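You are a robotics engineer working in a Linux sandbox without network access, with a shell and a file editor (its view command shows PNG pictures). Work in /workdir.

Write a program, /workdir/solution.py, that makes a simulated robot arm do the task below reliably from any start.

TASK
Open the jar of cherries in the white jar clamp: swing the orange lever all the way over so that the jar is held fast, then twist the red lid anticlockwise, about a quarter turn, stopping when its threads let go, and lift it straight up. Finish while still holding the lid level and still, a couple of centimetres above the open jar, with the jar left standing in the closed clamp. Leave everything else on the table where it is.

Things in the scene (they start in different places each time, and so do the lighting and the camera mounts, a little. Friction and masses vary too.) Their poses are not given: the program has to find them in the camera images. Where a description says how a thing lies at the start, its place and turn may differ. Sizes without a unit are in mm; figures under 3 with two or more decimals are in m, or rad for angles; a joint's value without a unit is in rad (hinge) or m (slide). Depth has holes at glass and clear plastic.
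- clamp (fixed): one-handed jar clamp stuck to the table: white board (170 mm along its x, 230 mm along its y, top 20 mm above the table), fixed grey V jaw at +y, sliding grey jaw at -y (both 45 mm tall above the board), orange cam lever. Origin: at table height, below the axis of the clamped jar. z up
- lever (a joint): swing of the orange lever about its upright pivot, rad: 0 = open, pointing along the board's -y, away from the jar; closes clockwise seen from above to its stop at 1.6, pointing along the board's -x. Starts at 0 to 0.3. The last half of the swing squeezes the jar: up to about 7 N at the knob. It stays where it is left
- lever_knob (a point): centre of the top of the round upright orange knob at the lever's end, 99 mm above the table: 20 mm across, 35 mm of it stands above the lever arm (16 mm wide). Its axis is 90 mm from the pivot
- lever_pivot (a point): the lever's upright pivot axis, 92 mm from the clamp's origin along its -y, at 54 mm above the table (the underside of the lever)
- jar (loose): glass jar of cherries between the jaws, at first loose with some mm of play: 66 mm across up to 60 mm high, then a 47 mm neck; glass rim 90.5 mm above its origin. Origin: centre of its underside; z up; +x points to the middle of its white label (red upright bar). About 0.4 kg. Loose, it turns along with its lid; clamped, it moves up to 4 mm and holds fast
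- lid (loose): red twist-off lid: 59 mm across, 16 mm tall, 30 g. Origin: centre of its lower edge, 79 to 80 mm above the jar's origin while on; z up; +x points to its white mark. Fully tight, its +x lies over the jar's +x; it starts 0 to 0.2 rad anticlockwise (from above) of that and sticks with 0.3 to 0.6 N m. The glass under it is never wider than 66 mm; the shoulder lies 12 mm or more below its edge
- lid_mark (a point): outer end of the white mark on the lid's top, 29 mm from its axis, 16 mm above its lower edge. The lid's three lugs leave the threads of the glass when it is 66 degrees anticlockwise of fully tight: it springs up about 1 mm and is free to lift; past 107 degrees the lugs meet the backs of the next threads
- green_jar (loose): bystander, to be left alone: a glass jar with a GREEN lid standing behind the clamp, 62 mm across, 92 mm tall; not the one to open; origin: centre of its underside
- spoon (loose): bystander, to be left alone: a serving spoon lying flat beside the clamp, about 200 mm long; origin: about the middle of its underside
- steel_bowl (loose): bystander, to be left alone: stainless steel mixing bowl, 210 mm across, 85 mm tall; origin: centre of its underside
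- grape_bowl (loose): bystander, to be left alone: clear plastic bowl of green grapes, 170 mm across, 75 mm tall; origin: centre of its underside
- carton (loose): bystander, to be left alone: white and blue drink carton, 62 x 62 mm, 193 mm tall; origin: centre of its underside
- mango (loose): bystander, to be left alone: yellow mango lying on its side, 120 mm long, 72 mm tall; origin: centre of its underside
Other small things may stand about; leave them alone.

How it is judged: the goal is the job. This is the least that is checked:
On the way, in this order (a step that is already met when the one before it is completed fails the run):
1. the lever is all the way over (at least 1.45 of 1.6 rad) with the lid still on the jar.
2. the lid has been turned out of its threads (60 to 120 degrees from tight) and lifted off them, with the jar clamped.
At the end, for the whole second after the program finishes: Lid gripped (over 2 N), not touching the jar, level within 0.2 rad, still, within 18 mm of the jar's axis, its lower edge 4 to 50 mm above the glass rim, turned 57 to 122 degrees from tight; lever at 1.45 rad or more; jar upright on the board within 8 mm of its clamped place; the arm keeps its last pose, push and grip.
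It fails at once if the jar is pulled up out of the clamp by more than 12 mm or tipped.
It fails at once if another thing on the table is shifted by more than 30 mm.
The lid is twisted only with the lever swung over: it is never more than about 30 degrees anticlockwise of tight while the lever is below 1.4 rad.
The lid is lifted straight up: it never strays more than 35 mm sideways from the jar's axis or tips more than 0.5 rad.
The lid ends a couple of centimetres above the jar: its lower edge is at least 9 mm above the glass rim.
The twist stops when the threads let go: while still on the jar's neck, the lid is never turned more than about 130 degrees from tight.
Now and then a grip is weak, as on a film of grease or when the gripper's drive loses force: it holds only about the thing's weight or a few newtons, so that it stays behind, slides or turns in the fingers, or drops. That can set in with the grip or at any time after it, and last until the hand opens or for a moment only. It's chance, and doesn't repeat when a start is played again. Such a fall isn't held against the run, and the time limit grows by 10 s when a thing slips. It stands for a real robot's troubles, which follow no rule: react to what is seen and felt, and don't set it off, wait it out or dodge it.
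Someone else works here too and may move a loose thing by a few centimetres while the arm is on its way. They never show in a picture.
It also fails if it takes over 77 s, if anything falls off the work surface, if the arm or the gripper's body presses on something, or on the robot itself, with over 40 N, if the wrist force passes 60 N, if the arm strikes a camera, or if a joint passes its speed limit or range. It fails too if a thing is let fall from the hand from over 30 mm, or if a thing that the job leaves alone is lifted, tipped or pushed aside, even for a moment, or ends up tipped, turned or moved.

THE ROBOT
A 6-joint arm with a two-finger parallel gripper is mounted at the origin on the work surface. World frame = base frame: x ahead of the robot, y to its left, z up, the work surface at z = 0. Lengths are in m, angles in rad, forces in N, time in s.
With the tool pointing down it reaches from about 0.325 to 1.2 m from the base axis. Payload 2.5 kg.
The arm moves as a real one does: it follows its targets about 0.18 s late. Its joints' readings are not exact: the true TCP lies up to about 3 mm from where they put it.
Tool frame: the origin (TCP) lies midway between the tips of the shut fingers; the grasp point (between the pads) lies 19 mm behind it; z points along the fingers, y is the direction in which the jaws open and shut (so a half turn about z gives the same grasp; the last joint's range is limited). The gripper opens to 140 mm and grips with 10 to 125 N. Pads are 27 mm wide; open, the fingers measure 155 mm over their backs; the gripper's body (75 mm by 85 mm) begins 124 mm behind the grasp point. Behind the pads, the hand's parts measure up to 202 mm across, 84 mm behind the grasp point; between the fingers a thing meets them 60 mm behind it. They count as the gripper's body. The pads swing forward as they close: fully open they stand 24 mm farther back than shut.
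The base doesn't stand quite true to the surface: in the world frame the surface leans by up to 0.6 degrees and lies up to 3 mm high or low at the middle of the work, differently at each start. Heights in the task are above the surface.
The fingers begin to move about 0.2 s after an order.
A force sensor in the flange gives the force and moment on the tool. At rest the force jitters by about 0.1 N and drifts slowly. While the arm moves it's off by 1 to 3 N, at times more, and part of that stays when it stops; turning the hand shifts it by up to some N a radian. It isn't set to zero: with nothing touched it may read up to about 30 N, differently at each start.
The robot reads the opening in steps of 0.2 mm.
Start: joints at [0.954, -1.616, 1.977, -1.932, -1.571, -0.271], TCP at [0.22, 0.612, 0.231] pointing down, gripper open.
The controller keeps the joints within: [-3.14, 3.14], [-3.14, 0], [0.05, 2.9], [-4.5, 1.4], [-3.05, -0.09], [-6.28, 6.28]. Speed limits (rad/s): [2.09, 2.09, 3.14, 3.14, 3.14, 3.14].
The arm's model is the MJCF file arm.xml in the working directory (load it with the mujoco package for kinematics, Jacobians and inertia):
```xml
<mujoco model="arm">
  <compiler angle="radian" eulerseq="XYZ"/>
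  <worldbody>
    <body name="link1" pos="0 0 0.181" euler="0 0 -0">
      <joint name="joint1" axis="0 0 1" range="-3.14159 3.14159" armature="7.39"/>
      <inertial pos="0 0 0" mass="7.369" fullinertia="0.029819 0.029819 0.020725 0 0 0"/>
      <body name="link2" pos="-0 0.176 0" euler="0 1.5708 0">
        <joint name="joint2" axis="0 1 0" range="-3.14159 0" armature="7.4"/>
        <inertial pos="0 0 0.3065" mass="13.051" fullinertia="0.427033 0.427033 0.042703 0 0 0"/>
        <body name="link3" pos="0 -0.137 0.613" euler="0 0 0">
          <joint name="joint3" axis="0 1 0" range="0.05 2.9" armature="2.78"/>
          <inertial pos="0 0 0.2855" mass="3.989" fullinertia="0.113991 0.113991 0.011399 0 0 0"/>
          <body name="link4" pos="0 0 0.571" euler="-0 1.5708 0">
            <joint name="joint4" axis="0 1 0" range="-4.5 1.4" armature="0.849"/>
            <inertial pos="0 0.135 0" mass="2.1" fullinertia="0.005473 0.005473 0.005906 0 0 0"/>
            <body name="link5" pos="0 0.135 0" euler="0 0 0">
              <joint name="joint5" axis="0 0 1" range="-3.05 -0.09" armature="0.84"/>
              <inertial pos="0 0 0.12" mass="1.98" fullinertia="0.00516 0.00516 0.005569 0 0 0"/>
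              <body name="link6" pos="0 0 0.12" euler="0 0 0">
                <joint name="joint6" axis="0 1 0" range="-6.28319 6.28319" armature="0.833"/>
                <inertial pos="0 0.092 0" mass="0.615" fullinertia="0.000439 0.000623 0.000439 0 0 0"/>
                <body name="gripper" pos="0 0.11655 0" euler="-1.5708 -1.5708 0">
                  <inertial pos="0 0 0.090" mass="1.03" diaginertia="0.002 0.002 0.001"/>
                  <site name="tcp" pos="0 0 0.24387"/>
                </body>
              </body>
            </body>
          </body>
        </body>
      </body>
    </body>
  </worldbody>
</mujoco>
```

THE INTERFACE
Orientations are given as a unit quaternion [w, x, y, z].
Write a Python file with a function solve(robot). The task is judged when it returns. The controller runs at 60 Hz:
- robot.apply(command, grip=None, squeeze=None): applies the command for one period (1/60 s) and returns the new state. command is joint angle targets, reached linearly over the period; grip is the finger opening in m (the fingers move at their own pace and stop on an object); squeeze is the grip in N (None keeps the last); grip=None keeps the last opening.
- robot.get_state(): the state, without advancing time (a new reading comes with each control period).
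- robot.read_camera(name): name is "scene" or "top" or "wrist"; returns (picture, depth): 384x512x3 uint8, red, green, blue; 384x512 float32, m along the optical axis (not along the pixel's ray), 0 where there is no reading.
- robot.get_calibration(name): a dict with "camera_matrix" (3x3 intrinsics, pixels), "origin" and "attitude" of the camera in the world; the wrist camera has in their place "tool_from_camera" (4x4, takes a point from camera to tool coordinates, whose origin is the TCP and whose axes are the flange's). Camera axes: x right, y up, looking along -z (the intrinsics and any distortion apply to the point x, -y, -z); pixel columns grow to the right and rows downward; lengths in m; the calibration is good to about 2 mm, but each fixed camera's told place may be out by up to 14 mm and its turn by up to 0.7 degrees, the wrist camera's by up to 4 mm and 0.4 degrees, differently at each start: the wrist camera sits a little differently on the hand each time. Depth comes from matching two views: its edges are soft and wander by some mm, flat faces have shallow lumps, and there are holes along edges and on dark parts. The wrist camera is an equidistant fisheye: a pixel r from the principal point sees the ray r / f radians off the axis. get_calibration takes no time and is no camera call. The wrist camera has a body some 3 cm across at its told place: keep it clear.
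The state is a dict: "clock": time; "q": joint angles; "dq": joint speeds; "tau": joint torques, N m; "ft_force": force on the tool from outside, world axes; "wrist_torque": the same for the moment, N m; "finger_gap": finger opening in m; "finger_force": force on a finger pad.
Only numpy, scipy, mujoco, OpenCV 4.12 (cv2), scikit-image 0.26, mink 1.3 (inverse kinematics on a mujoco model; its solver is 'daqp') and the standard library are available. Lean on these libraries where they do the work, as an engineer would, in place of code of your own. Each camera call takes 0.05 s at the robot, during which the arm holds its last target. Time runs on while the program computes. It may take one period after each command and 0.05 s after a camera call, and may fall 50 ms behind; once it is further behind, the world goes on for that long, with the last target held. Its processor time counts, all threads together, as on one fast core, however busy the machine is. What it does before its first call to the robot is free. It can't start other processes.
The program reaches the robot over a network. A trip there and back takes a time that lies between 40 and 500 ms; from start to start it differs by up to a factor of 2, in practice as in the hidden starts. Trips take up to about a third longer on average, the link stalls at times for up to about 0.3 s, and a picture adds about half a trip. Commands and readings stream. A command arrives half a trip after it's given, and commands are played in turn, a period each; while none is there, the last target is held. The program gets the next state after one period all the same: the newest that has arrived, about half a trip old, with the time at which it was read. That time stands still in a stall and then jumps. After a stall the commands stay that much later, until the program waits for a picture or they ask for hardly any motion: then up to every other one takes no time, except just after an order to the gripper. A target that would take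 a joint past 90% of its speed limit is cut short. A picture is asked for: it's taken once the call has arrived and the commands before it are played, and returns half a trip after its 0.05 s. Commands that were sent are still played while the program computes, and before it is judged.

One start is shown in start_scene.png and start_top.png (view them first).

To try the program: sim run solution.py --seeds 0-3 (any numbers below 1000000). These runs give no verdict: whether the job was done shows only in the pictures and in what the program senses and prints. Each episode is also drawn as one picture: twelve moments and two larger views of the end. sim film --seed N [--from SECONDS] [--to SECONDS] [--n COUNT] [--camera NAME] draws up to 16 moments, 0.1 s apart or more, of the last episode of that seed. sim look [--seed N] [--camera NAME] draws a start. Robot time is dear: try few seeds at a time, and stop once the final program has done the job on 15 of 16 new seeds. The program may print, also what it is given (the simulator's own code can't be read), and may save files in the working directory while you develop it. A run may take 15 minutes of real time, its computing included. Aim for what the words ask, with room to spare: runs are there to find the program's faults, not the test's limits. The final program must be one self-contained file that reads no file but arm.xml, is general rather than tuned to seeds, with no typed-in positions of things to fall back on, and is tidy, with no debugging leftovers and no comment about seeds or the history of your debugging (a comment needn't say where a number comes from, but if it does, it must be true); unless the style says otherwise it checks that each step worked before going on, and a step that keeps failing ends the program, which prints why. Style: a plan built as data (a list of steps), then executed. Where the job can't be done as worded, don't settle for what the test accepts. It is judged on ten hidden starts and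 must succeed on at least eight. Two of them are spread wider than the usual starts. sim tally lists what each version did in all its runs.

```bash
cd /workdir; ls -la; sim --help; nproc
```

View /workdir/start_scene.png

View /workdir/start_top.png

```text
total 536
drwxr-xr-x  3 agent agent   4096 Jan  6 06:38 .
drwxr-xr-x 23 root  root    4096 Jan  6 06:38 ..
-rw-r--r--  1 agent agent   1916 Jan  1  1970 arm.xml
drwxr-xr-x  2 agent agent   4096 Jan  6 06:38 pics
-rw-r--r--  1 agent agent 278576 Jan  1  1970 start_scene.png
-rw-r--r--  1 agent agent 248551 Jan  1  1970 start_top.png
usage: sim [-h] {run,look,film,tally} ...

positional arguments:
  {run,look,film,tally}

options:
  -h, --help            show this help message and exit
4
```

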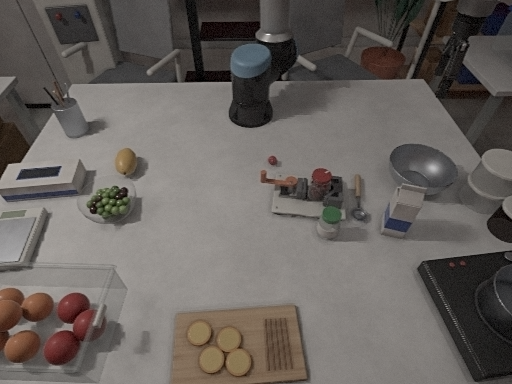

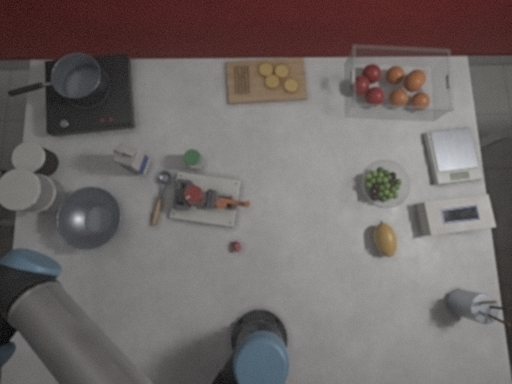

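```bash
cd /workdir; for c in run look film tally; do sim $c --help; done; ls pics; sim look --seed 1 --camera wrist; sim look --seed 2; python -c "import matplotlib; print(matplotlib.__version__)"; python --version
```

```text
usage: sim run [-h] [--seeds SEEDS] [--film] program

positional arguments:
  program

options:
  -h, --help     show this help message and exit
  --seeds SEEDS
  --film
usage: sim look [-h] [--seed SEED] [--camera CAMERA]

options:
  -h, --help       show this help message and exit
  --seed SEED
  --camera CAMERA
usage: sim film [-h] [--seed SEED] [--from START] [--to STOP] [--n N]
                [--camera CAMERA]

options:
  -h, --help       show this help message and exit
  --seed SEED
  --from START
  --to STOP
  --n N
  --camera CAMERA
usage: sim tally [-h] [program]

positional arguments:
  program

options:
  -h, --help  show this help message and exit
picture: /workdir/pics/look_1.png
picture: /workdir/pics/look_2.png
Python 3.13.15
Traceback (most recent call last):
  File "<string>", line 1, in <module>
    import matplotlib; print(matplotlib.__version__)
    ^^^^^^^^^^^^^^^^^
ModuleNotFoundError: No module named 'matplotlib'
```

View /workdir/pics/look_1.png

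View /workdir/pics/look_2.png

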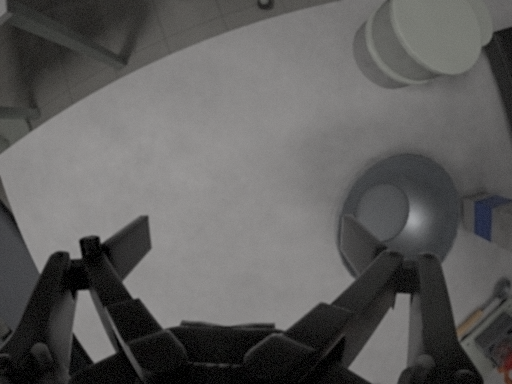

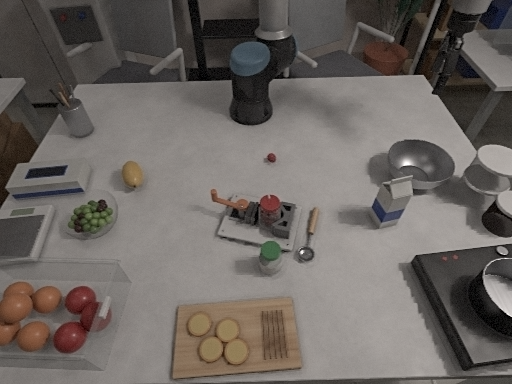

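```bash
cd /workdir; mkdir -p dev; cat > dev/cap.py <<'E'
import pickle, time, numpy as np
def solve(robot):
    d={}
    s=robot.get_state(); print(s)
    for n in ("top","scene","wrist"):
        d[n]=robot.read_camera(n); d[n+"_cal"]=robot.get_calibration(n)
        print(n,robot.get_state()["clock"])
    for n in ("top","scene","wrist"): print(d[n+"_cal"])
    d["s"]=s
    import os
    k=len([f for f in os.listdir("dev") if f.startswith("cap_")])
    pickle.dump(d,open("dev/cap_%d.pkl"%int(abs(d["top_cal"]["origin"][0])*1e7),"wb"))
E
sim run dev/cap.py --seeds 0-3; ls dev
```

```text
seed 0: ran (2.24 s)
  peaks (forces smoothed over 0.04 s; joint_speed as a share of its limit): {'wrist_N': 0.04, 'joint_speed': 0.0}
  printed:
    {'clock': 0.0, 'q': array([ 0.95399121, -1.61630467,  1.97741652, -1.93189671, -1.57079983,
           -0.27102255]), 'dq': array([ 7.43968004e-04, -2.06874438e-04, -7.33285610e-04, -2.59973964e-04,
           -8.16151080e-04, -4.15430574e-05]), 'tau': array([ 2.36969702e-02, -4.04271076e+01, -4.46523124e+01, -4.28684284e+00,
           -1.26101899e-02,  8.90011518e-03]), 'ft_force': array([  4.80360703,   9.19126365, -15.39273351]), 'wrist_torque': array([ 0.22473893, -0.28404781, -0.09836688]), 'finger_force': 0.0, 'finger_gap': 0.13992}
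    top 0.2167
    scene 0.525
    wrist 0.8417
    {'camera_matrix': array([[340.59180233,   0.        , 254.66944998],
           [  0.        , 340.59180233, 187.19457193],
           [  0.        ,   0.        ,   1.        ]]), 'origin': array([0.29751304, 0.00219933, 1.21619134]), 'attitude': array([-0.69195056, -0.07478867,  0.07119558,  0.7145224 ])}
    {'camera_matrix': array([[323.05263594,   0.        , 253.18637186],
           [  0.        , 323.05263594, 191.44846417],
           [  0.        ,   0.        ,   1.        ]]), 'origin': array([ 1.16109412, -0.01126815,  0.85828387]), 'attitude': array([0.67179036, 0.25364159, 0.23533508, 0.65496646])}
    {'camera_matrix': array([[297.31863964,   0.        , 259.10876006],
           [  0.        , 297.31863964, 194.79081566],
           [  0.        ,   0.        ,   1.        ]]), 'tool_from_camera': array([[ 3.70502219e-04,  9.79284310e-01,  2.02489761e-01,
             6.72406126e-02],
           [ 9.99999929e-01, -3.77509962e-04, -4.01309308e-06,
             7.13051421e-03],
           [ 7.25119427e-05,  2.02489748e-01, -9.79284380e-01,
            -2.24490622e-01],
           [ 0.00000000e+00,  0.00000000e+00,  0.00000000e+00,
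             1.00000000e+00]])}
seed 1: ran (2.23 s)
  peaks (forces smoothed over 0.04 s; joint_speed as a share of its limit): {'wrist_N': 0.02, 'joint_speed': 0.0}
  printed:
    {'clock': 0.0, 'q': array([ 0.95400189, -1.61629497,  1.97740188, -1.93190729, -1.57079692,
           -0.27099484]), 'dq': array([-1.26675377e-04,  1.54905620e-04, -7.79830508e-04, -9.27904249e-05,
            9.17955583e-04,  4.97747794e-04]), 'tau': array([-4.24435452e-01, -3.96817289e+01, -4.48090483e+01, -4.30565690e+00,
            4.76446782e-03,  2.07832274e-02]), 'ft_force': array([ 1.35732974, -8.79172413, -3.9700184 ]), 'wrist_torque': array([-0.08720263,  0.03943956, -0.10129166]), 'finger_force': 0.0, 'finger_gap': 0.13992}
    top 0.2167
    scene 0.5083
    wrist 0.8417
    {'camera_matrix': array([[340.59180233,   0.        , 254.66944998],
           [  0.        , 340.59180233, 187.19457193],
           [  0.        ,   0.        ,   1.        ]]), 'origin': array([0.28008389, 0.02323481, 1.23015617]), 'attitude': array([-0.68860357, -0.07658898,  0.06974345,  0.71770126])}
    {'camera_matrix': array([[323.05263594,   0.        , 253.18637186],
           [  0.        , 323.05263594, 191.44846417],
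           [  0.        ,   0.        ,   1.        ]]), 'origin': array([ 1.17387313, -0.02512626,  0.80433908]), 'attitude': array([0.68253814, 0.26549868, 0.24082101, 0.63691238])}
    {'camera_matrix': array([[297.31863964,   0.        , 259.10876006],
           [  0.        , 297.31863964, 194.79081566],
           [  0.        ,   0.        ,   1.        ]]), 'tool_from_camera': array([[ 3.70502219e-04,  9.79284310e-01,  2.02489761e-01,
             6.72401973e-02],
           [ 9.99999929e-01, -3.77509962e-04, -4.01309308e-06,
             7.13299553e-03],
           [ 7.25119427e-05,  2.02489748e-01, -9.79284380e-01,
            -2.24494032e-01],
           [ 0.00000000e+00,  0.00000000e+00,  0.00000000e+00,
             1.00000000e+00]])}
seed 2: ran (2.24 s)
  peaks (forces smoothed over 0.04 s; joint_speed as a share of its limit): {'wrist_N': 0.03, 'joint_speed': 0.0}
  printed:
    {'clock': 0.0, 'q': array([ 0.954016  , -1.6162946 ,  1.97740858, -1.9318979 , -1.57080837,
           -0.27098636]), 'dq': array([-1.93897323e-04, -2.47293642e-04,  5.07037701e-06,  1.02838771e-03,
            6.29672622e-05, -5.17353055e-04]), 'tau': array([ 1.29318732e-01, -4.06568137e+01, -4.46131924e+01, -4.28210061e+00,
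           -8.67076691e-03, -1.60905079e-02]), 'ft_force': array([ -0.35952224,  -3.3260021 , -13.21745845]), 'wrist_torque': array([ 0.11403684,  0.18124342, -0.04718012]), 'finger_force': 0.0, 'finger_gap': 0.13992}
    top 0.2667
    scene 0.55
    wrist 0.8417
    {'camera_matrix': array([[340.59180233,   0.        , 254.66944998],
           [  0.        , 340.59180233, 187.19457193],
           [  0.        ,   0.        ,   1.        ]]), 'origin': array([0.2861609 , 0.02707347, 1.24158677]), 'attitude': array([-0.66439985, -0.07484914,  0.07811828,  0.73950522])}
    {'camera_matrix': array([[323.05263594,   0.        , 253.18637186],
           [  0.        , 323.05263594, 191.44846417],
           [  0.        ,   0.        ,   1.        ]]), 'origin': array([1.17621531e+00, 3.26093422e-04, 8.34160200e-01]), 'attitude': array([0.66994849, 0.24763798, 0.24329901, 0.65623932])}
    {'camera_matrix': array([[297.31863964,   0.        , 259.10876006],
           [  0.        , 297.31863964, 194.79081566],
           [  0.        ,   0.        ,   1.        ]]), 'tool_from_camera': array([[ 3.70502219e-04,  9.79284310e-01,  2.02489761e-01,
             6.72371335e-02],
           [ 9.99999929e-01, -3.77509962e-04, -4.01309308e-06,
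             7.13495635e-03],
           [ 7.25119427e-05,  2.02489748e-01, -9.79284380e-01,
            -2.24497382e-01],
           [ 0.00000000e+00,  0.00000000e+00,  0.00000000e+00,
             1.00000000e+00]])}
seed 3: ran (2.19 s)
  peaks (forces smoothed over 0.04 s; joint_speed as a share of its limit): {'wrist_N': 0.03, 'joint_speed': 0.0}
  printed:
    {'clock': 0.0, 'q': array([ 0.95400582, -1.61629656,  1.97739814, -1.93189892, -1.57078273,
           -0.27100036]), 'dq': array([-3.42562137e-04,  4.47859219e-04, -9.29831961e-05,  5.34740233e-04,
            3.75513359e-05, -4.49320943e-04]), 'tau': array([ 5.21273763e-01, -4.08006139e+01, -4.45918996e+01, -4.25353360e+00,
            2.30004508e-02, -3.17229108e-03]), 'ft_force': array([4.34727333, 0.01058819, 0.4608037 ]), 'wrist_torque': array([-0.00486828, -0.05610693, -0.02441278]), 'finger_force': 0.0, 'finger_gap': 0.13992}
    top 0.2167
    scene 0.5083
    wrist 0.8083
    {'camera_matrix': array([[340.59180233,   0.        , 254.66944998],
           [  0.        , 340.59180233, 187.19457193],
           [  0.        ,   0.        ,   1.        ]]), 'origin': array([0.28814324, 0.01582272, 1.23711289]), 'attitude': array([ 0.71193504,  0.06956809, -0.06498638, -0.69576257])}
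    {'camera_matrix': array([[323.05263594,   0.        , 253.18637186],
           [  0.        , 323.05263594, 191.44846417],
           [  0.        ,   0.        ,   1.        ]]), 'origin': array([ 1.17119997, -0.0099323 ,  0.83962641]), 'attitude': array([0.67566615, 0.24405627, 0.23921985, 0.6532118 ])}
    {'camera_matrix': array([[297.31863964,   0.        , 259.10876006],
           [  0.        , 297.31863964, 194.79081566],
           [  0.        ,   0.        ,   1.        ]]), 'tool_from_camera': array([[ 3.70502219e-04,  9.79284310e-01,  2.02489761e-01,
             6.72387279e-02],
           [ 9.99999929e-01, -3.77509962e-04, -4.01309308e-06,
             7.13171374e-03],
           [ 7.25119427e-05,  2.02489748e-01, -9.79284380e-01,
            -2.24492696e-01],
           [ 0.00000000e+00,  0.00000000e+00,  0.00000000e+00,
             1.00000000e+00]])}
4 run
cap.py
cap_2800838.pkl
cap_2861608.pkl
cap_2881432.pkl
cap_2975130.pkl
```

```bash
cd /workdir; cat > dev/v1.py <<'E'
import pickle,glob,numpy as np,cv2
from scipy.spatial.transform import Rotation as R
rows=[]
for f in sorted(glob.glob("dev/cap_*.pkl")):
    d=pickle.load(open(f,"rb")); row=[]
    for n in("top","scene"):
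        im,dep=d[n]; c=d[n+"_cal"]; K=c["camera_matrix"]
        v,u=np.mgrid[:384,:512]
        P=np.stack([(u-K[0,2])/K[0,0]*dep,-(v-K[1,2])/K[1,1]*dep,-dep],-1)@R.from_quat(c["attitude"],scalar_first=True).as_matrix().T+c["origin"]
        m=(abs(P[...,0]-.58)<.02)&(abs(P[...,1]-.17)<.02)&(dep>0)
        cv,cu=int(v[m].mean()),int(u[m].mean())
        sl=np.s_[cv-55:cv+55,cu-55:cu+55]
        h=cv2.applyColorMap(np.clip((P[...,2]+.02)/.16*255,0,255).astype(np.uint8),cv2.COLORMAP_TURBO); h[dep==0]=0
        row+= [cv2.resize(im[sl][...,::-1],None,fx=3,fy=3,interpolation=cv2.INTER_CUBIC),cv2.resize(h[sl],None,fx=3,fy=3,interpolation=0)]
    rows.append(np.hstack(row))
cv2.imwrite("dev/o.png",np.vstack(rows))
E
python dev/v1.py; for s in 4 5 6 7 8 9 10 11 12 13 14 15; do sim look --seed $s --camera top >/dev/null; done; python -c "
import cv2,numpy as np
I=[cv2.imread('pics/look_%d.png'%s)[50:330,20:420] for s in range(4,16)]
cv2.imwrite('dev/o2.png',np.vstack([np.hstack(I[i:i+4]) for i in (0,4,8)]))"
```

View /workdir/dev/o.png

View /workdir/dev/o2.png

```text
[ WARN:0@0.142] global loadsave.cpp:275 findDecoder imread_('pics/look_15.png'): can't open/read file: check file path/integrity
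Traceback (most recent call last):
  File "<string>", line 3, in <module>
    I=[cv2.imread('pics/look_%d.png'%s)[50:330,20:420] for s in range(4,16)]
       ~~~~~~~~~~~~~~~~~~~~~~~~~~~~~~~~^^^^^^^^^^^^^^^
TypeError: 'NoneType' object is not subscriptable
```

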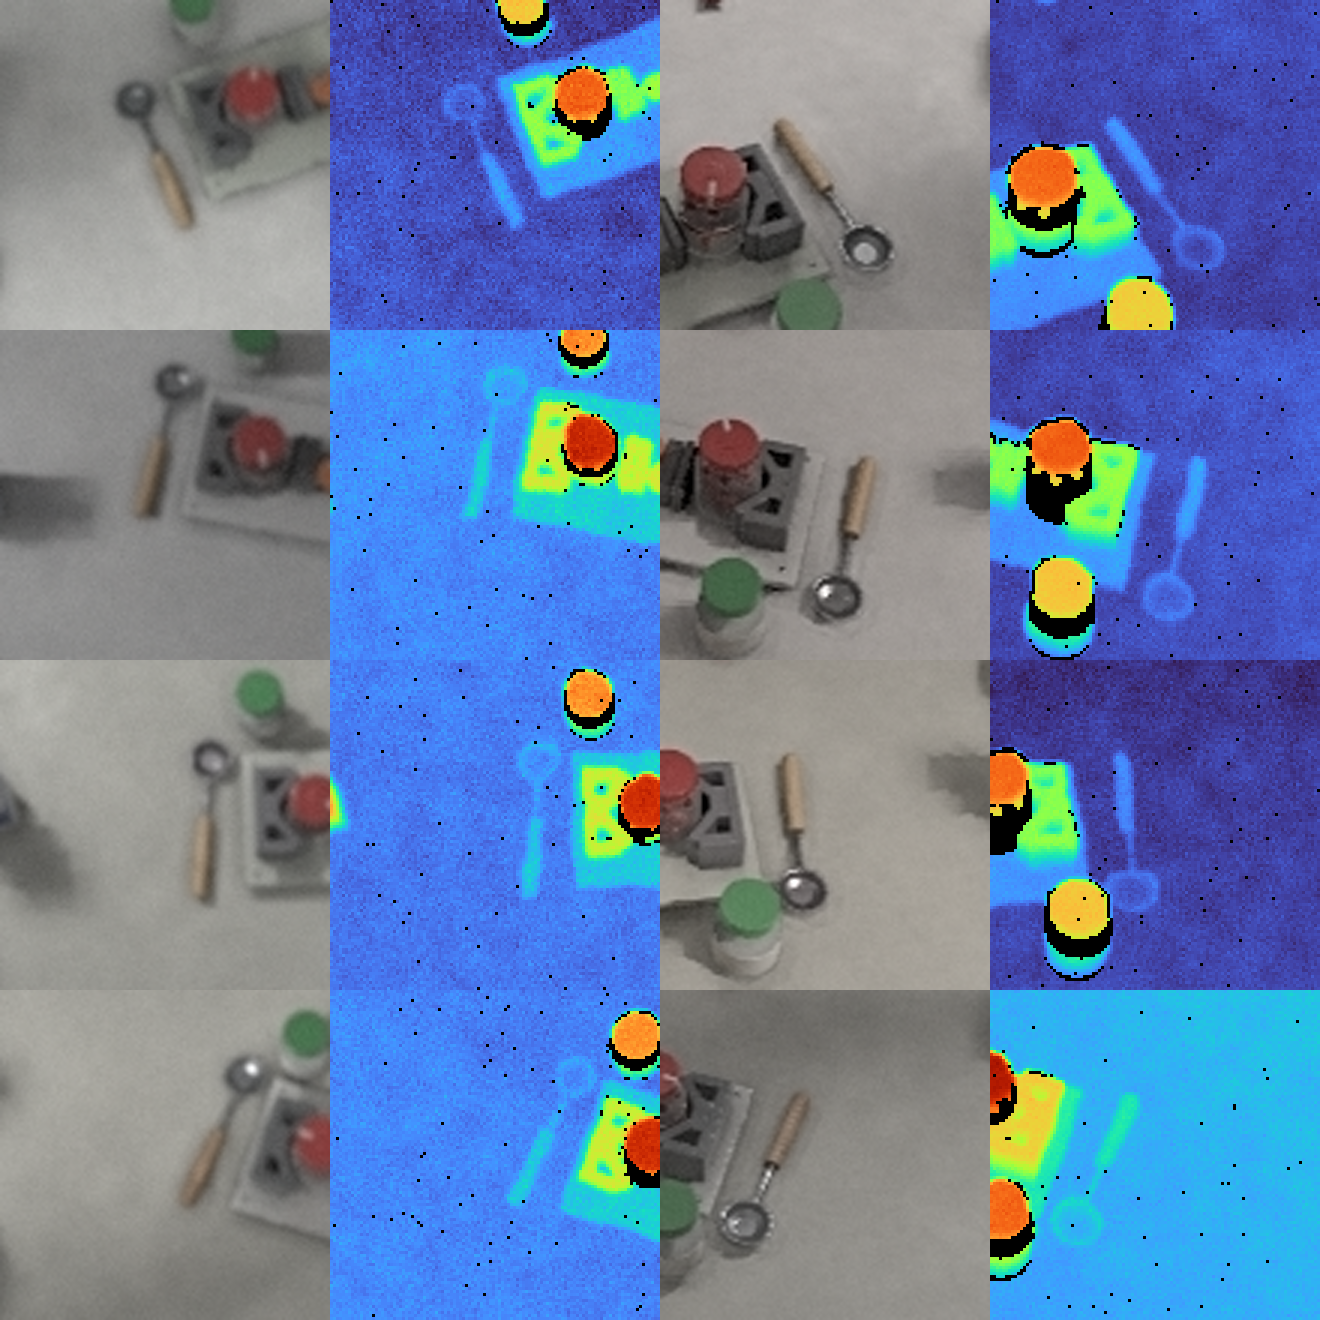

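```text
The path /workdir/dev/o2.png does not exist. Please provide a valid path.
```

```bash
cd /workdir; ls pics; sim look --seed 15 --camera top; python -c "
import cv2,numpy as np,glob
I=[cv2.imread(f)[50:330,20:420] for f in ['pics/look_%d.png'%s for s in range(4,16)] if glob.glob(f)]
while len(I)<12: I.append(I[0]*0)
cv2.imwrite('dev/o2.png',np.vstack([np.hstack(I[i:i+4]) for i in (0,4,8)]))"
```

View /workdir/dev/o2.png

```text
look_1.png
look_10.png
look_11.png
look_12.png
look_13.png
look_14.png
look_2.png
look_3.png
look_4.png
look_5.png
look_6.png
look_7.png
look_8.png
look_9.png
picture: /workdir/pics/look_15.png
```

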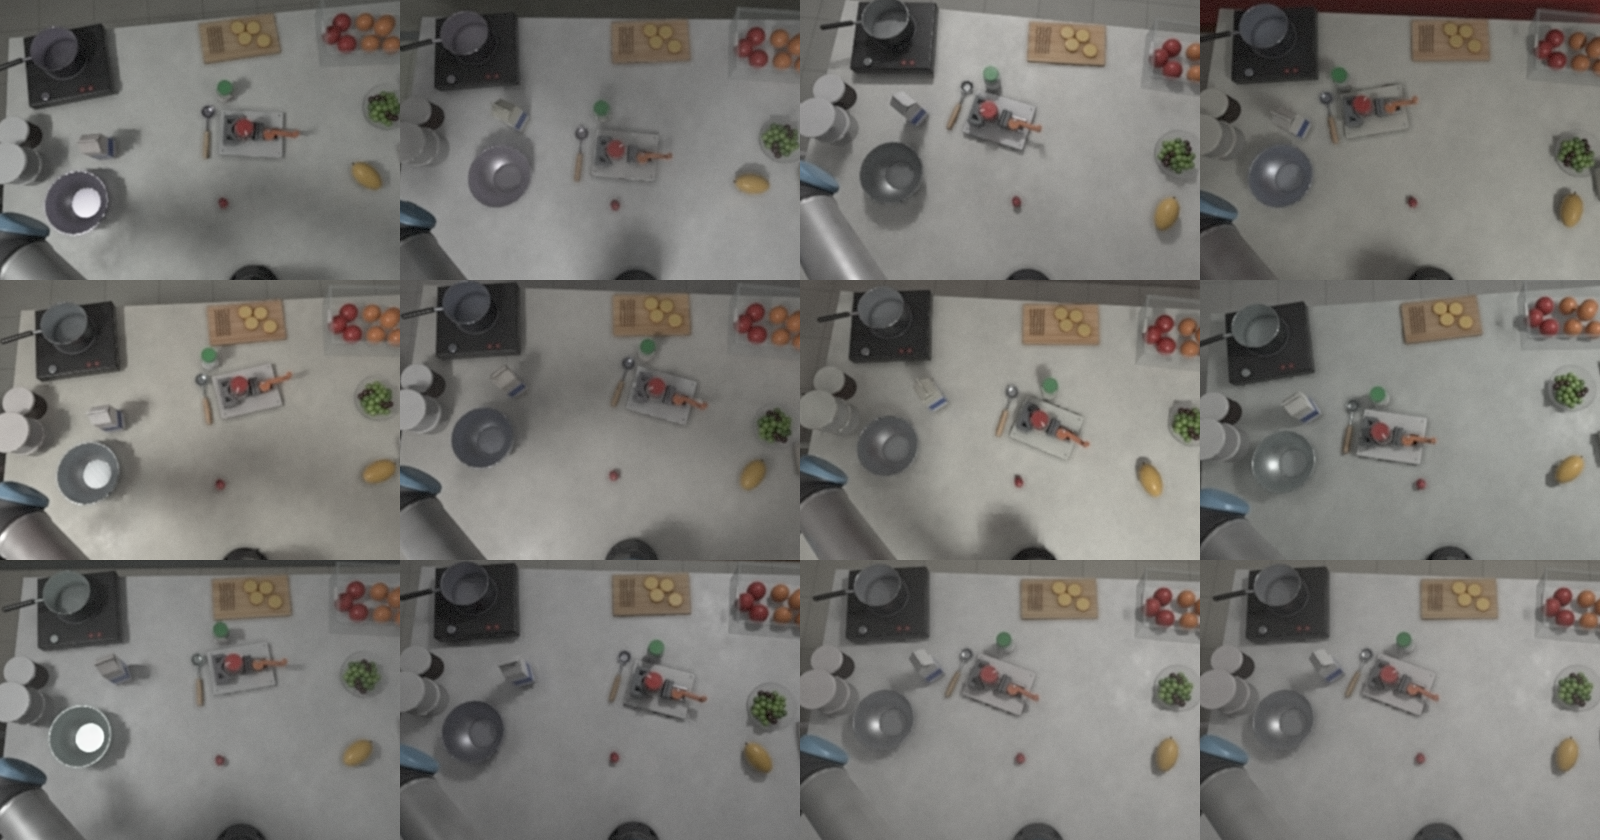

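```bash
cd /workdir; cat > dev/base.py <<'E'
import cv2, mink, mujoco, numpy as np
from scipy.spatial.transform import Rotation
DT=1/60
def rot_down(yaw):
    c,s=np.cos(yaw),np.sin(yaw)
    return np.array([[c,s,0],[s,-c,0],[0,0,-1.]])
class Arm:
    def __init__(s):
        s.model=mujoco.MjModel.from_xml_path("arm.xml"); s.data=mujoco.MjData(s.model)
        s.cfg=mink.Configuration(s.model); s.task=mink.FrameTask("tcp","site",1.0,1.0)
    def fk(s,q):
        s.data.qpos[:]=q; mujoco.mj_kinematics(s.model,s.data)
        T=np.eye(4); T[:3,:3]=s.data.site_xmat[0].reshape(3,3); T[:3,3]=s.data.site_xpos[0]; return T
    def ik(s,p,yaw):
        s.task.set_target(mink.SE3.from_rotation_and_translation(mink.SO3.from_matrix(rot_down(yaw)),np.array(p)))
        for _ in range(2):
            s.cfg.integrate_inplace(mink.solve_ik(s.cfg,[s.task],DT,"daqp",damping=1e-9),DT)
        return s.cfg.q
def cloud(img,dep,c,T=None):
    K=c["camera_matrix"]; v,u=np.mgrid[:384,:512]
    x=(u-K[0,2])/K[0,0]; y=(v-K[1,2])/K[1,1]
    if T is None:
        M=np.eye(4); M[:3,:3]=Rotation.from_quat(c["attitude"],scalar_first=True).as_matrix(); M[:3,3]=c["origin"]
    else:
        r=np.hypot(x,y)+1e-9; k=np.tan(r)/r; x=x*k;y=y*k; M=T@c["tool_from_camera"]
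    return np.stack([x*dep,-y*dep,-dep],-1)@M[:3,:3].T+M[:3,3]
E
cat > dev/cap2.py <<'E'
import pickle,time
exec(open("dev/base.py").read())
def solve(robot):
    A=Arm(); s=robot.get_state(); A.cfg.update(s["q"]); T=A.fk(s["q"])
    cur=np.r_[T[:3,3],np.arctan2(T[1,0],T[0,0])]; print(cur)
    im,dep=robot.read_camera("top"); c=robot.get_calibration("top"); P=cloud(im,dep,c)
    f=im.astype(float); m=(f[...,0]>1.6*f[...,1])&(abs(f[...,1]-f[...,2])<15)&(abs(P[...,0]-.6)<.2)&(abs(P[...,1])<.25)&(P[...,2]>.08)&(dep>0)
    lid=np.median(P[m],0); print(lid)
    out=[];log=[]
    def go(t,T,**k):
        nonlocal cur
        n=int(T*60); t=np.array(t)
        for i in range(1,n+1):
            a=i/n; a=a**3*(10-15*a+6*a*a); p=cur+(t-cur)*a
            s=robot.apply(A.ik(p[:3],p[3]),**k); log.append((p,s))
        cur=t
    def snap():
        go(cur,.5); im,dep=robot.read_camera("wrist"); s=robot.get_state()
        out.append((im,dep,robot.get_calibration("wrist"),A.fk(s["q"]),s)); print(s["clock"],A.fk(s["q"])[:3,3]-cur[:3],s["ft_force"],s["wrist_torque"],s["finger_gap"])
    go([cur[0],cur[1],.28,cur[3]],.6)
    go([lid[0],lid[1]-.09,.26,np.pi/2],2.5); snap()
    go([lid[0],lid[1]-.09,.16,np.pi/2],1); snap()
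    go([lid[0],lid[1],.15,np.pi/2],1,grip=.09); snap()
    go([lid[0],lid[1],.15,0],1.5); snap()
    go([lid[0],lid[1],.15,-np.pi/2],1.5); snap()
    go(cur,1,grip=.025); snap()
    pickle.dump((out,log),open("dev/w_%d.pkl"%int(c["origin"][0]*1e7),"wb"))
E
sim run dev/cap2.py --seeds 0-1; cat > dev/v2.py <<'E'
import pickle,glob,sys
exec(open("dev/base.py").read())
for k,f in enumerate(sorted(glob.glob("dev/w_*.pkl"))):
    out,log=pickle.load(open(f,"rb")); rows=[]
    for im,dep,c,T,s in out:
        P=cloud(im,dep,c,T)
        h=cv2.applyColorMap(np.clip((P[...,2]+.02)/.16*255,0,255).astype(np.uint8),cv2.COLORMAP_TURBO); h[dep==0]=0
        rows.append(np.hstack([im[...,::-1],h]))
    cv2.imwrite("dev/o%d.png"%k,np.hstack([np.vstack(rows[:3]),np.vstack(rows[3:])]))
E
python dev/v2.py
```

View /workdir/dev/o0.png

```text
seed 0: ran (15.61 s)
  peaks (forces smoothed over 0.04 s; joint_speed as a share of its limit): {'wrist_N': 1.2, 'joint_speed': 0.62}
  printed:
    [0.2203256  0.6115226  0.2311986  1.22501743]
    [ 0.56456097 -0.01726694  0.12100262]
    4.1417 [-7.86630804e-06  1.11654012e-05 -8.51477983e-06] [  2.29239919   9.27524018 -15.87676063] [ 0.29893282 -0.237903   -0.08972272] 0.13992
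    5.9417 [-5.20787682e-06  8.62251790e-06 -3.82849673e-06] [  2.7539915    9.33655528 -15.65386158] [ 0.29187878 -0.2441525  -0.09192944] 0.13992
    7.75 [ 4.39355090e-06 -8.98274945e-06 -3.63230836e-06] [  2.86556619   9.14200108 -15.84986377] [ 0.29827719 -0.25137063 -0.07502307] 0.089936
    10.0667 [-9.00824103e-06 -1.36067752e-06 -7.44882055e-06] [  9.30249042   3.82347669 -15.1579288 ] [ 0.02461041 -0.26852956 -0.07351428] 0.089936
    12.4083 [ 3.32539677e-06 -8.10823457e-06  1.25765359e-05] [  4.55615329  -2.06361578 -15.70698946] [-0.01900172 -0.00364357 -0.0143634 ] 0.089936
    14.225 [ 1.15245612e-05 -5.29546314e-06  9.32546294e-06] [  4.90023181  -1.84558463 -15.57423284] [-0.02131365 -0.00475104  0.00032955] 0.024992
seed 1: ran (15.6 s)
  peaks (forces smoothed over 0.04 s; joint_speed as a share of its limit): {'wrist_N': 1.21, 'joint_speed': 0.6}
  printed:
    [0.22032546 0.61153578 0.23120337 1.2250004 ]
    [0.64027431 0.06074328 0.10633825]
    4.1417 [-7.87417260e-06  1.30148579e-05 -3.38229814e-06] [ 2.21332157 -7.01579452 -4.21145604] [-0.10038313  0.02049443 -0.07251349] 0.13992
    5.9917 [1.19549824e-05 4.43321956e-06 1.14897987e-05] [ 1.7010468  -7.70373954 -3.79339136] [-0.08401402  0.01572001 -0.06343366] 0.13992
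    7.7917 [ 1.33529124e-05 -5.55048955e-06  1.20188702e-05] [ 2.00965046 -8.15880679 -3.95488105] [-0.10594471 -0.00424241 -0.07541497] 0.089936
    10.1083 [-1.35641448e-08 -2.82043741e-06 -4.94581060e-06] [-3.51398599 -8.80561068 -3.33286733] [-0.00298325  0.08047572 -0.15609156] 0.089936
    12.3833 [-8.00205626e-07 -1.30655660e-06  3.96165842e-06] [-3.98070652 -4.10127862 -4.00890644] [ 0.06853663 -0.00089975 -0.04249316] 0.089936
    14.2167 [-2.12100245e-06 -1.35289940e-05  3.73601142e-06] [-3.88926277 -4.05667807 -4.3400158 ] [ 0.06214095  0.00894473 -0.04376425] 0.024992
seed 0 drawn, picture: /workdir/pics/film_6_0.png
seed 1 drawn, picture: /workdir/pics/film_6_1.png
2 run
```

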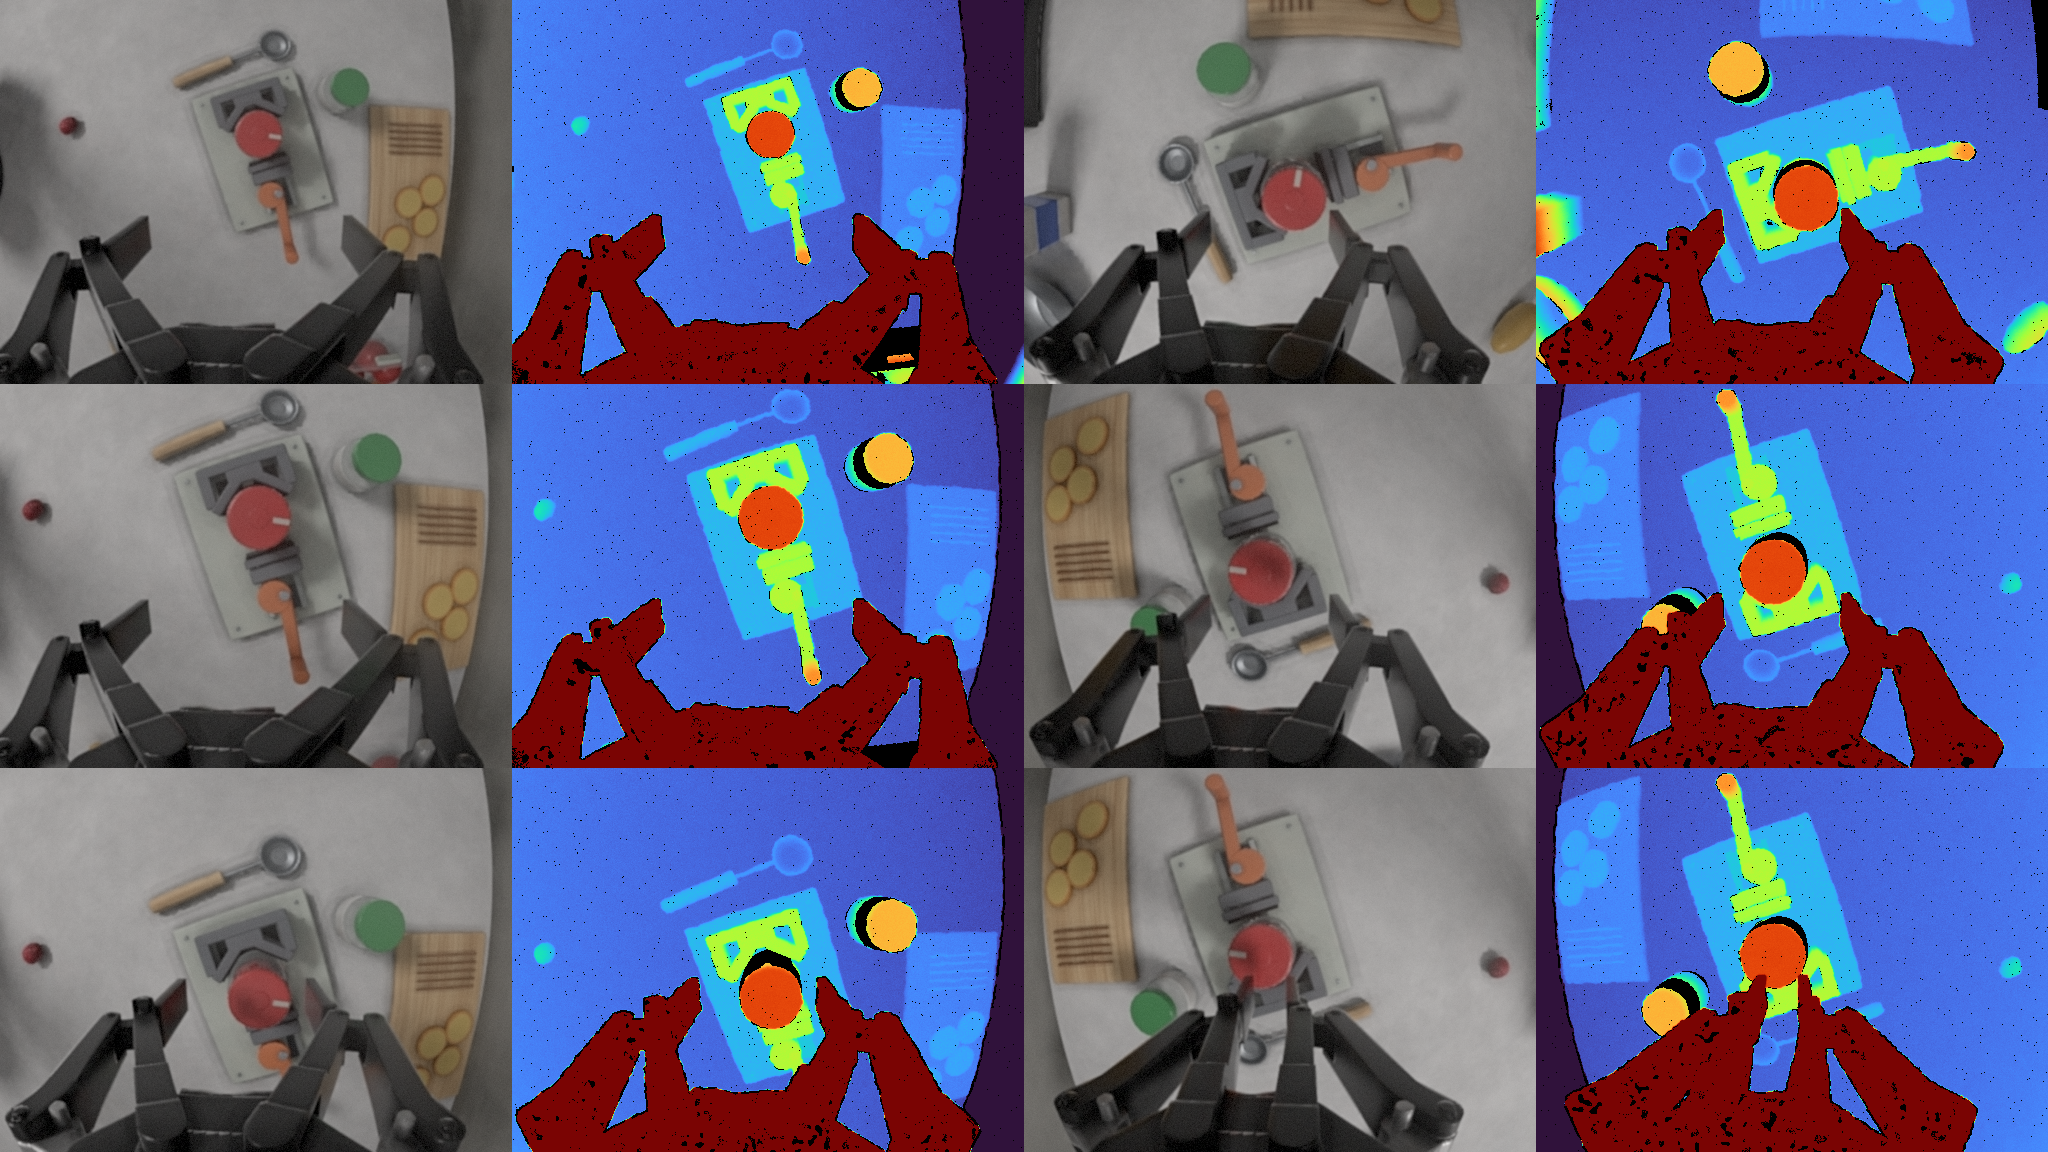

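```bash
cd /workdir; cat > dev/v3.py <<'E'
import pickle,glob,sys,time
exec(open("dev/base.py").read())
np.set_printoptions(precision=1,suppress=True,linewidth=200)
from scipy import ndimage as ni
def big(m):
    n,l,st,_=cv2.connectedComponentsWithStats(m.astype(np.uint8)); return l==1+np.argmax(st[1:,4])
tiles=[]
for k,f in enumerate(sorted(glob.glob("dev/w_*.pkl"))):
    out,log=pickle.load(open(f,"rb")); rows=[]
    for j,(im,dep,c,T,s) in enumerate(out[:5]):
        P=cloud(im,dep,c,T); ok=dep>0
        m=ok&(abs(P[...,2])<.012)&(np.linalg.norm(P[...,:2]-T[:2,3],axis=-1)<.3)
        for t in (.006,.003,.003):
            X=P[m]; w=np.linalg.lstsq(np.c_[X[:,:2]-T[:2,3],np.ones(len(X))],X[:,2],rcond=None)[0]
            H=P[...,2]-(P[...,:2]-T[:2,3])@w[:2]-w[2]; m&=abs(H)<t
        hsv=cv2.cvtColor(im,cv2.COLOR_RGB2HSV)
        top=ni.binary_fill_holes(big(ok&(abs(H-.1155)<.005)&(hsv[...,1]>90)))
        lid=P[top&ok]; cc,r=cv2.minEnclosingCircle((lid[:,:2]*1e3).astype(np.float32))
        o=ok&(hsv[...,0]>4)&(hsv[...,0]<16)&(hsv[...,1]>110)
        kn=o&(abs(H-.099)<.004)&(np.linalg.norm(P[...,:2]-lid[:,:2].mean(0),axis=-1)<.2)
        b=big(ni.binary_opening(ni.binary_closing(ok&(abs(H-.02)<.004)),iterations=1))&ok&(abs(H-.02)<.004)
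        rect=cv2.minAreaRect((P[b][:,:2]*1e3).astype(np.float32))
        print(k,j,"plane",w*1e3,"lid",lid.mean(0)*1e3,np.array(cc),round(r,1),"h",round(np.median(H[top&ok])*1e3,1),"knob",kn.sum(),P[kn].mean(0)*1e3 if kn.any() else 0,"board",np.r_[rect[0],rect[1],rect[2]],round(np.median(H[b])*1e3,1), "hsv",np.median(hsv[top],0),np.median(hsv[kn],0) if kn.any() else 0)
        if j in(1,3):
            h=cv2.applyColorMap(np.clip((H-.04)/.08*255,0,255).astype(np.uint8),cv2.COLORMAP_TURBO); h[dep==0]=0
            sl=np.s_[70:320,150:350] if j==1 else np.s_[60:310,200:470]
            rows.append(cv2.resize(np.hstack([im[sl][...,::-1],h[sl]]),None,fx=2.2,fy=2.2,interpolation=cv2.INTER_CUBIC))
    tiles.append(np.hstack(rows))
cv2.imwrite("dev/o.png",np.vstack(tiles))
E
python dev/v3.py
```

View /workdir/dev/o.png

```text
0 0 plane [-14.8  -1.1  -1.5] lid [645.7  38.1 113.7] [647.5  38. ] 29.1 h 115.4 knob 85 [ 693.1 -131.4   96.3] board [686.7  22.2 102.1 229.3  18. ] 19.9 hsv [  0. 136. 138.] [  9. 128. 137.]
0 1 plane [-14.7  -1.2  -1.5] lid [646.4  38.8 113.7] [647.4  38.8] 28.9 h 115.4 knob 138 [ 694. -132.   96.] board [604.1  -4.5  70.8 231.3  21.1] 19.9 hsv [  0. 139. 140.] [  9. 135. 115.]
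0 2 plane [-15.   -2.4  -1.5] lid [646.4  41.1 113.7] [647.4  38.7] 29.8 h 115.3 knob 0 0 board [655.7  12.1 169.8 230.5  18. ] 19.9 hsv [  0. 136. 128.] 0
0 3 plane [-16.    1.8  -1.6] lid [649.6  44.2 113.6] [649.2  44.2] 29.3 h 115.4 knob 113 [ 696.4 -126.2   95.4] board [697.2  30.4  84.9 228.7  18. ] 20.0 hsv [  0. 142. 144.] [  9. 120. 145.]
0 4 plane [-11.8   2.8  -1.4] lid [653.2  41.1 113.7] [654.8  41.8] 29.6 h 115.4 knob 181 [ 700.4 -128.1   95.7] board [620.2   1.1  79.8 227.3  17.9] 19.9 hsv [  0. 147. 123.] [  9. 125. 142.]
1 0 plane [-10.5   6.1   4.6] lid [556.6 -19.6 120.1] [556.5 -17.9] 28.7 h 115.0 knob 96 [ 476.1 -174.7  102.8] board [595.7 -63.3 232.2  82.3  63.3] 19.9 hsv [  0. 146. 132.] [ 11.  132.5 146. ]
1 1 plane [-10.6   6.1   4. ] lid [557.8 -19.3 119.6] [557.8 -18.2] 28.9 h 114.9 knob 172 [ 477.  -174.5  102.4] board [586.7 -58.1 229.5  85.3  69. ] 19.9 hsv [  0. 145. 134.] [ 11.  137.5 150. ]
1 2 plane [-10.9   5.1   4.5] lid [557.5 -16.3 119.4] [558.  -17.3] 30.1 h 114.8 knob 2 [ 492.5 -134.1  107. ] board [545.6 -43.5 227.9 168.7  70.6] 19.8 hsv [  0.  137.5 145. ] [ 11. 130. 147.]
1 3 plane [-7.4 12.9  4.5] lid [557.2 -16.8 119.3] [556.  -15.4] 29.3 h 114.9 knob 0 0 board [561.6 -47.  229.2 132.   71.1] 19.9 hsv [  0. 149. 143.] 0
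1 4 plane [0.3 9.3 4.5] lid [557.6 -16.2 119.3] [558.4 -14.2] 29.4 h 114.8 knob 211 [ 477.1 -170.6  101.1] board [601.  -65.1 231.5  84.2  59.4] 19.9 hsv [  0. 140. 148.] [ 11. 136. 156.]
```

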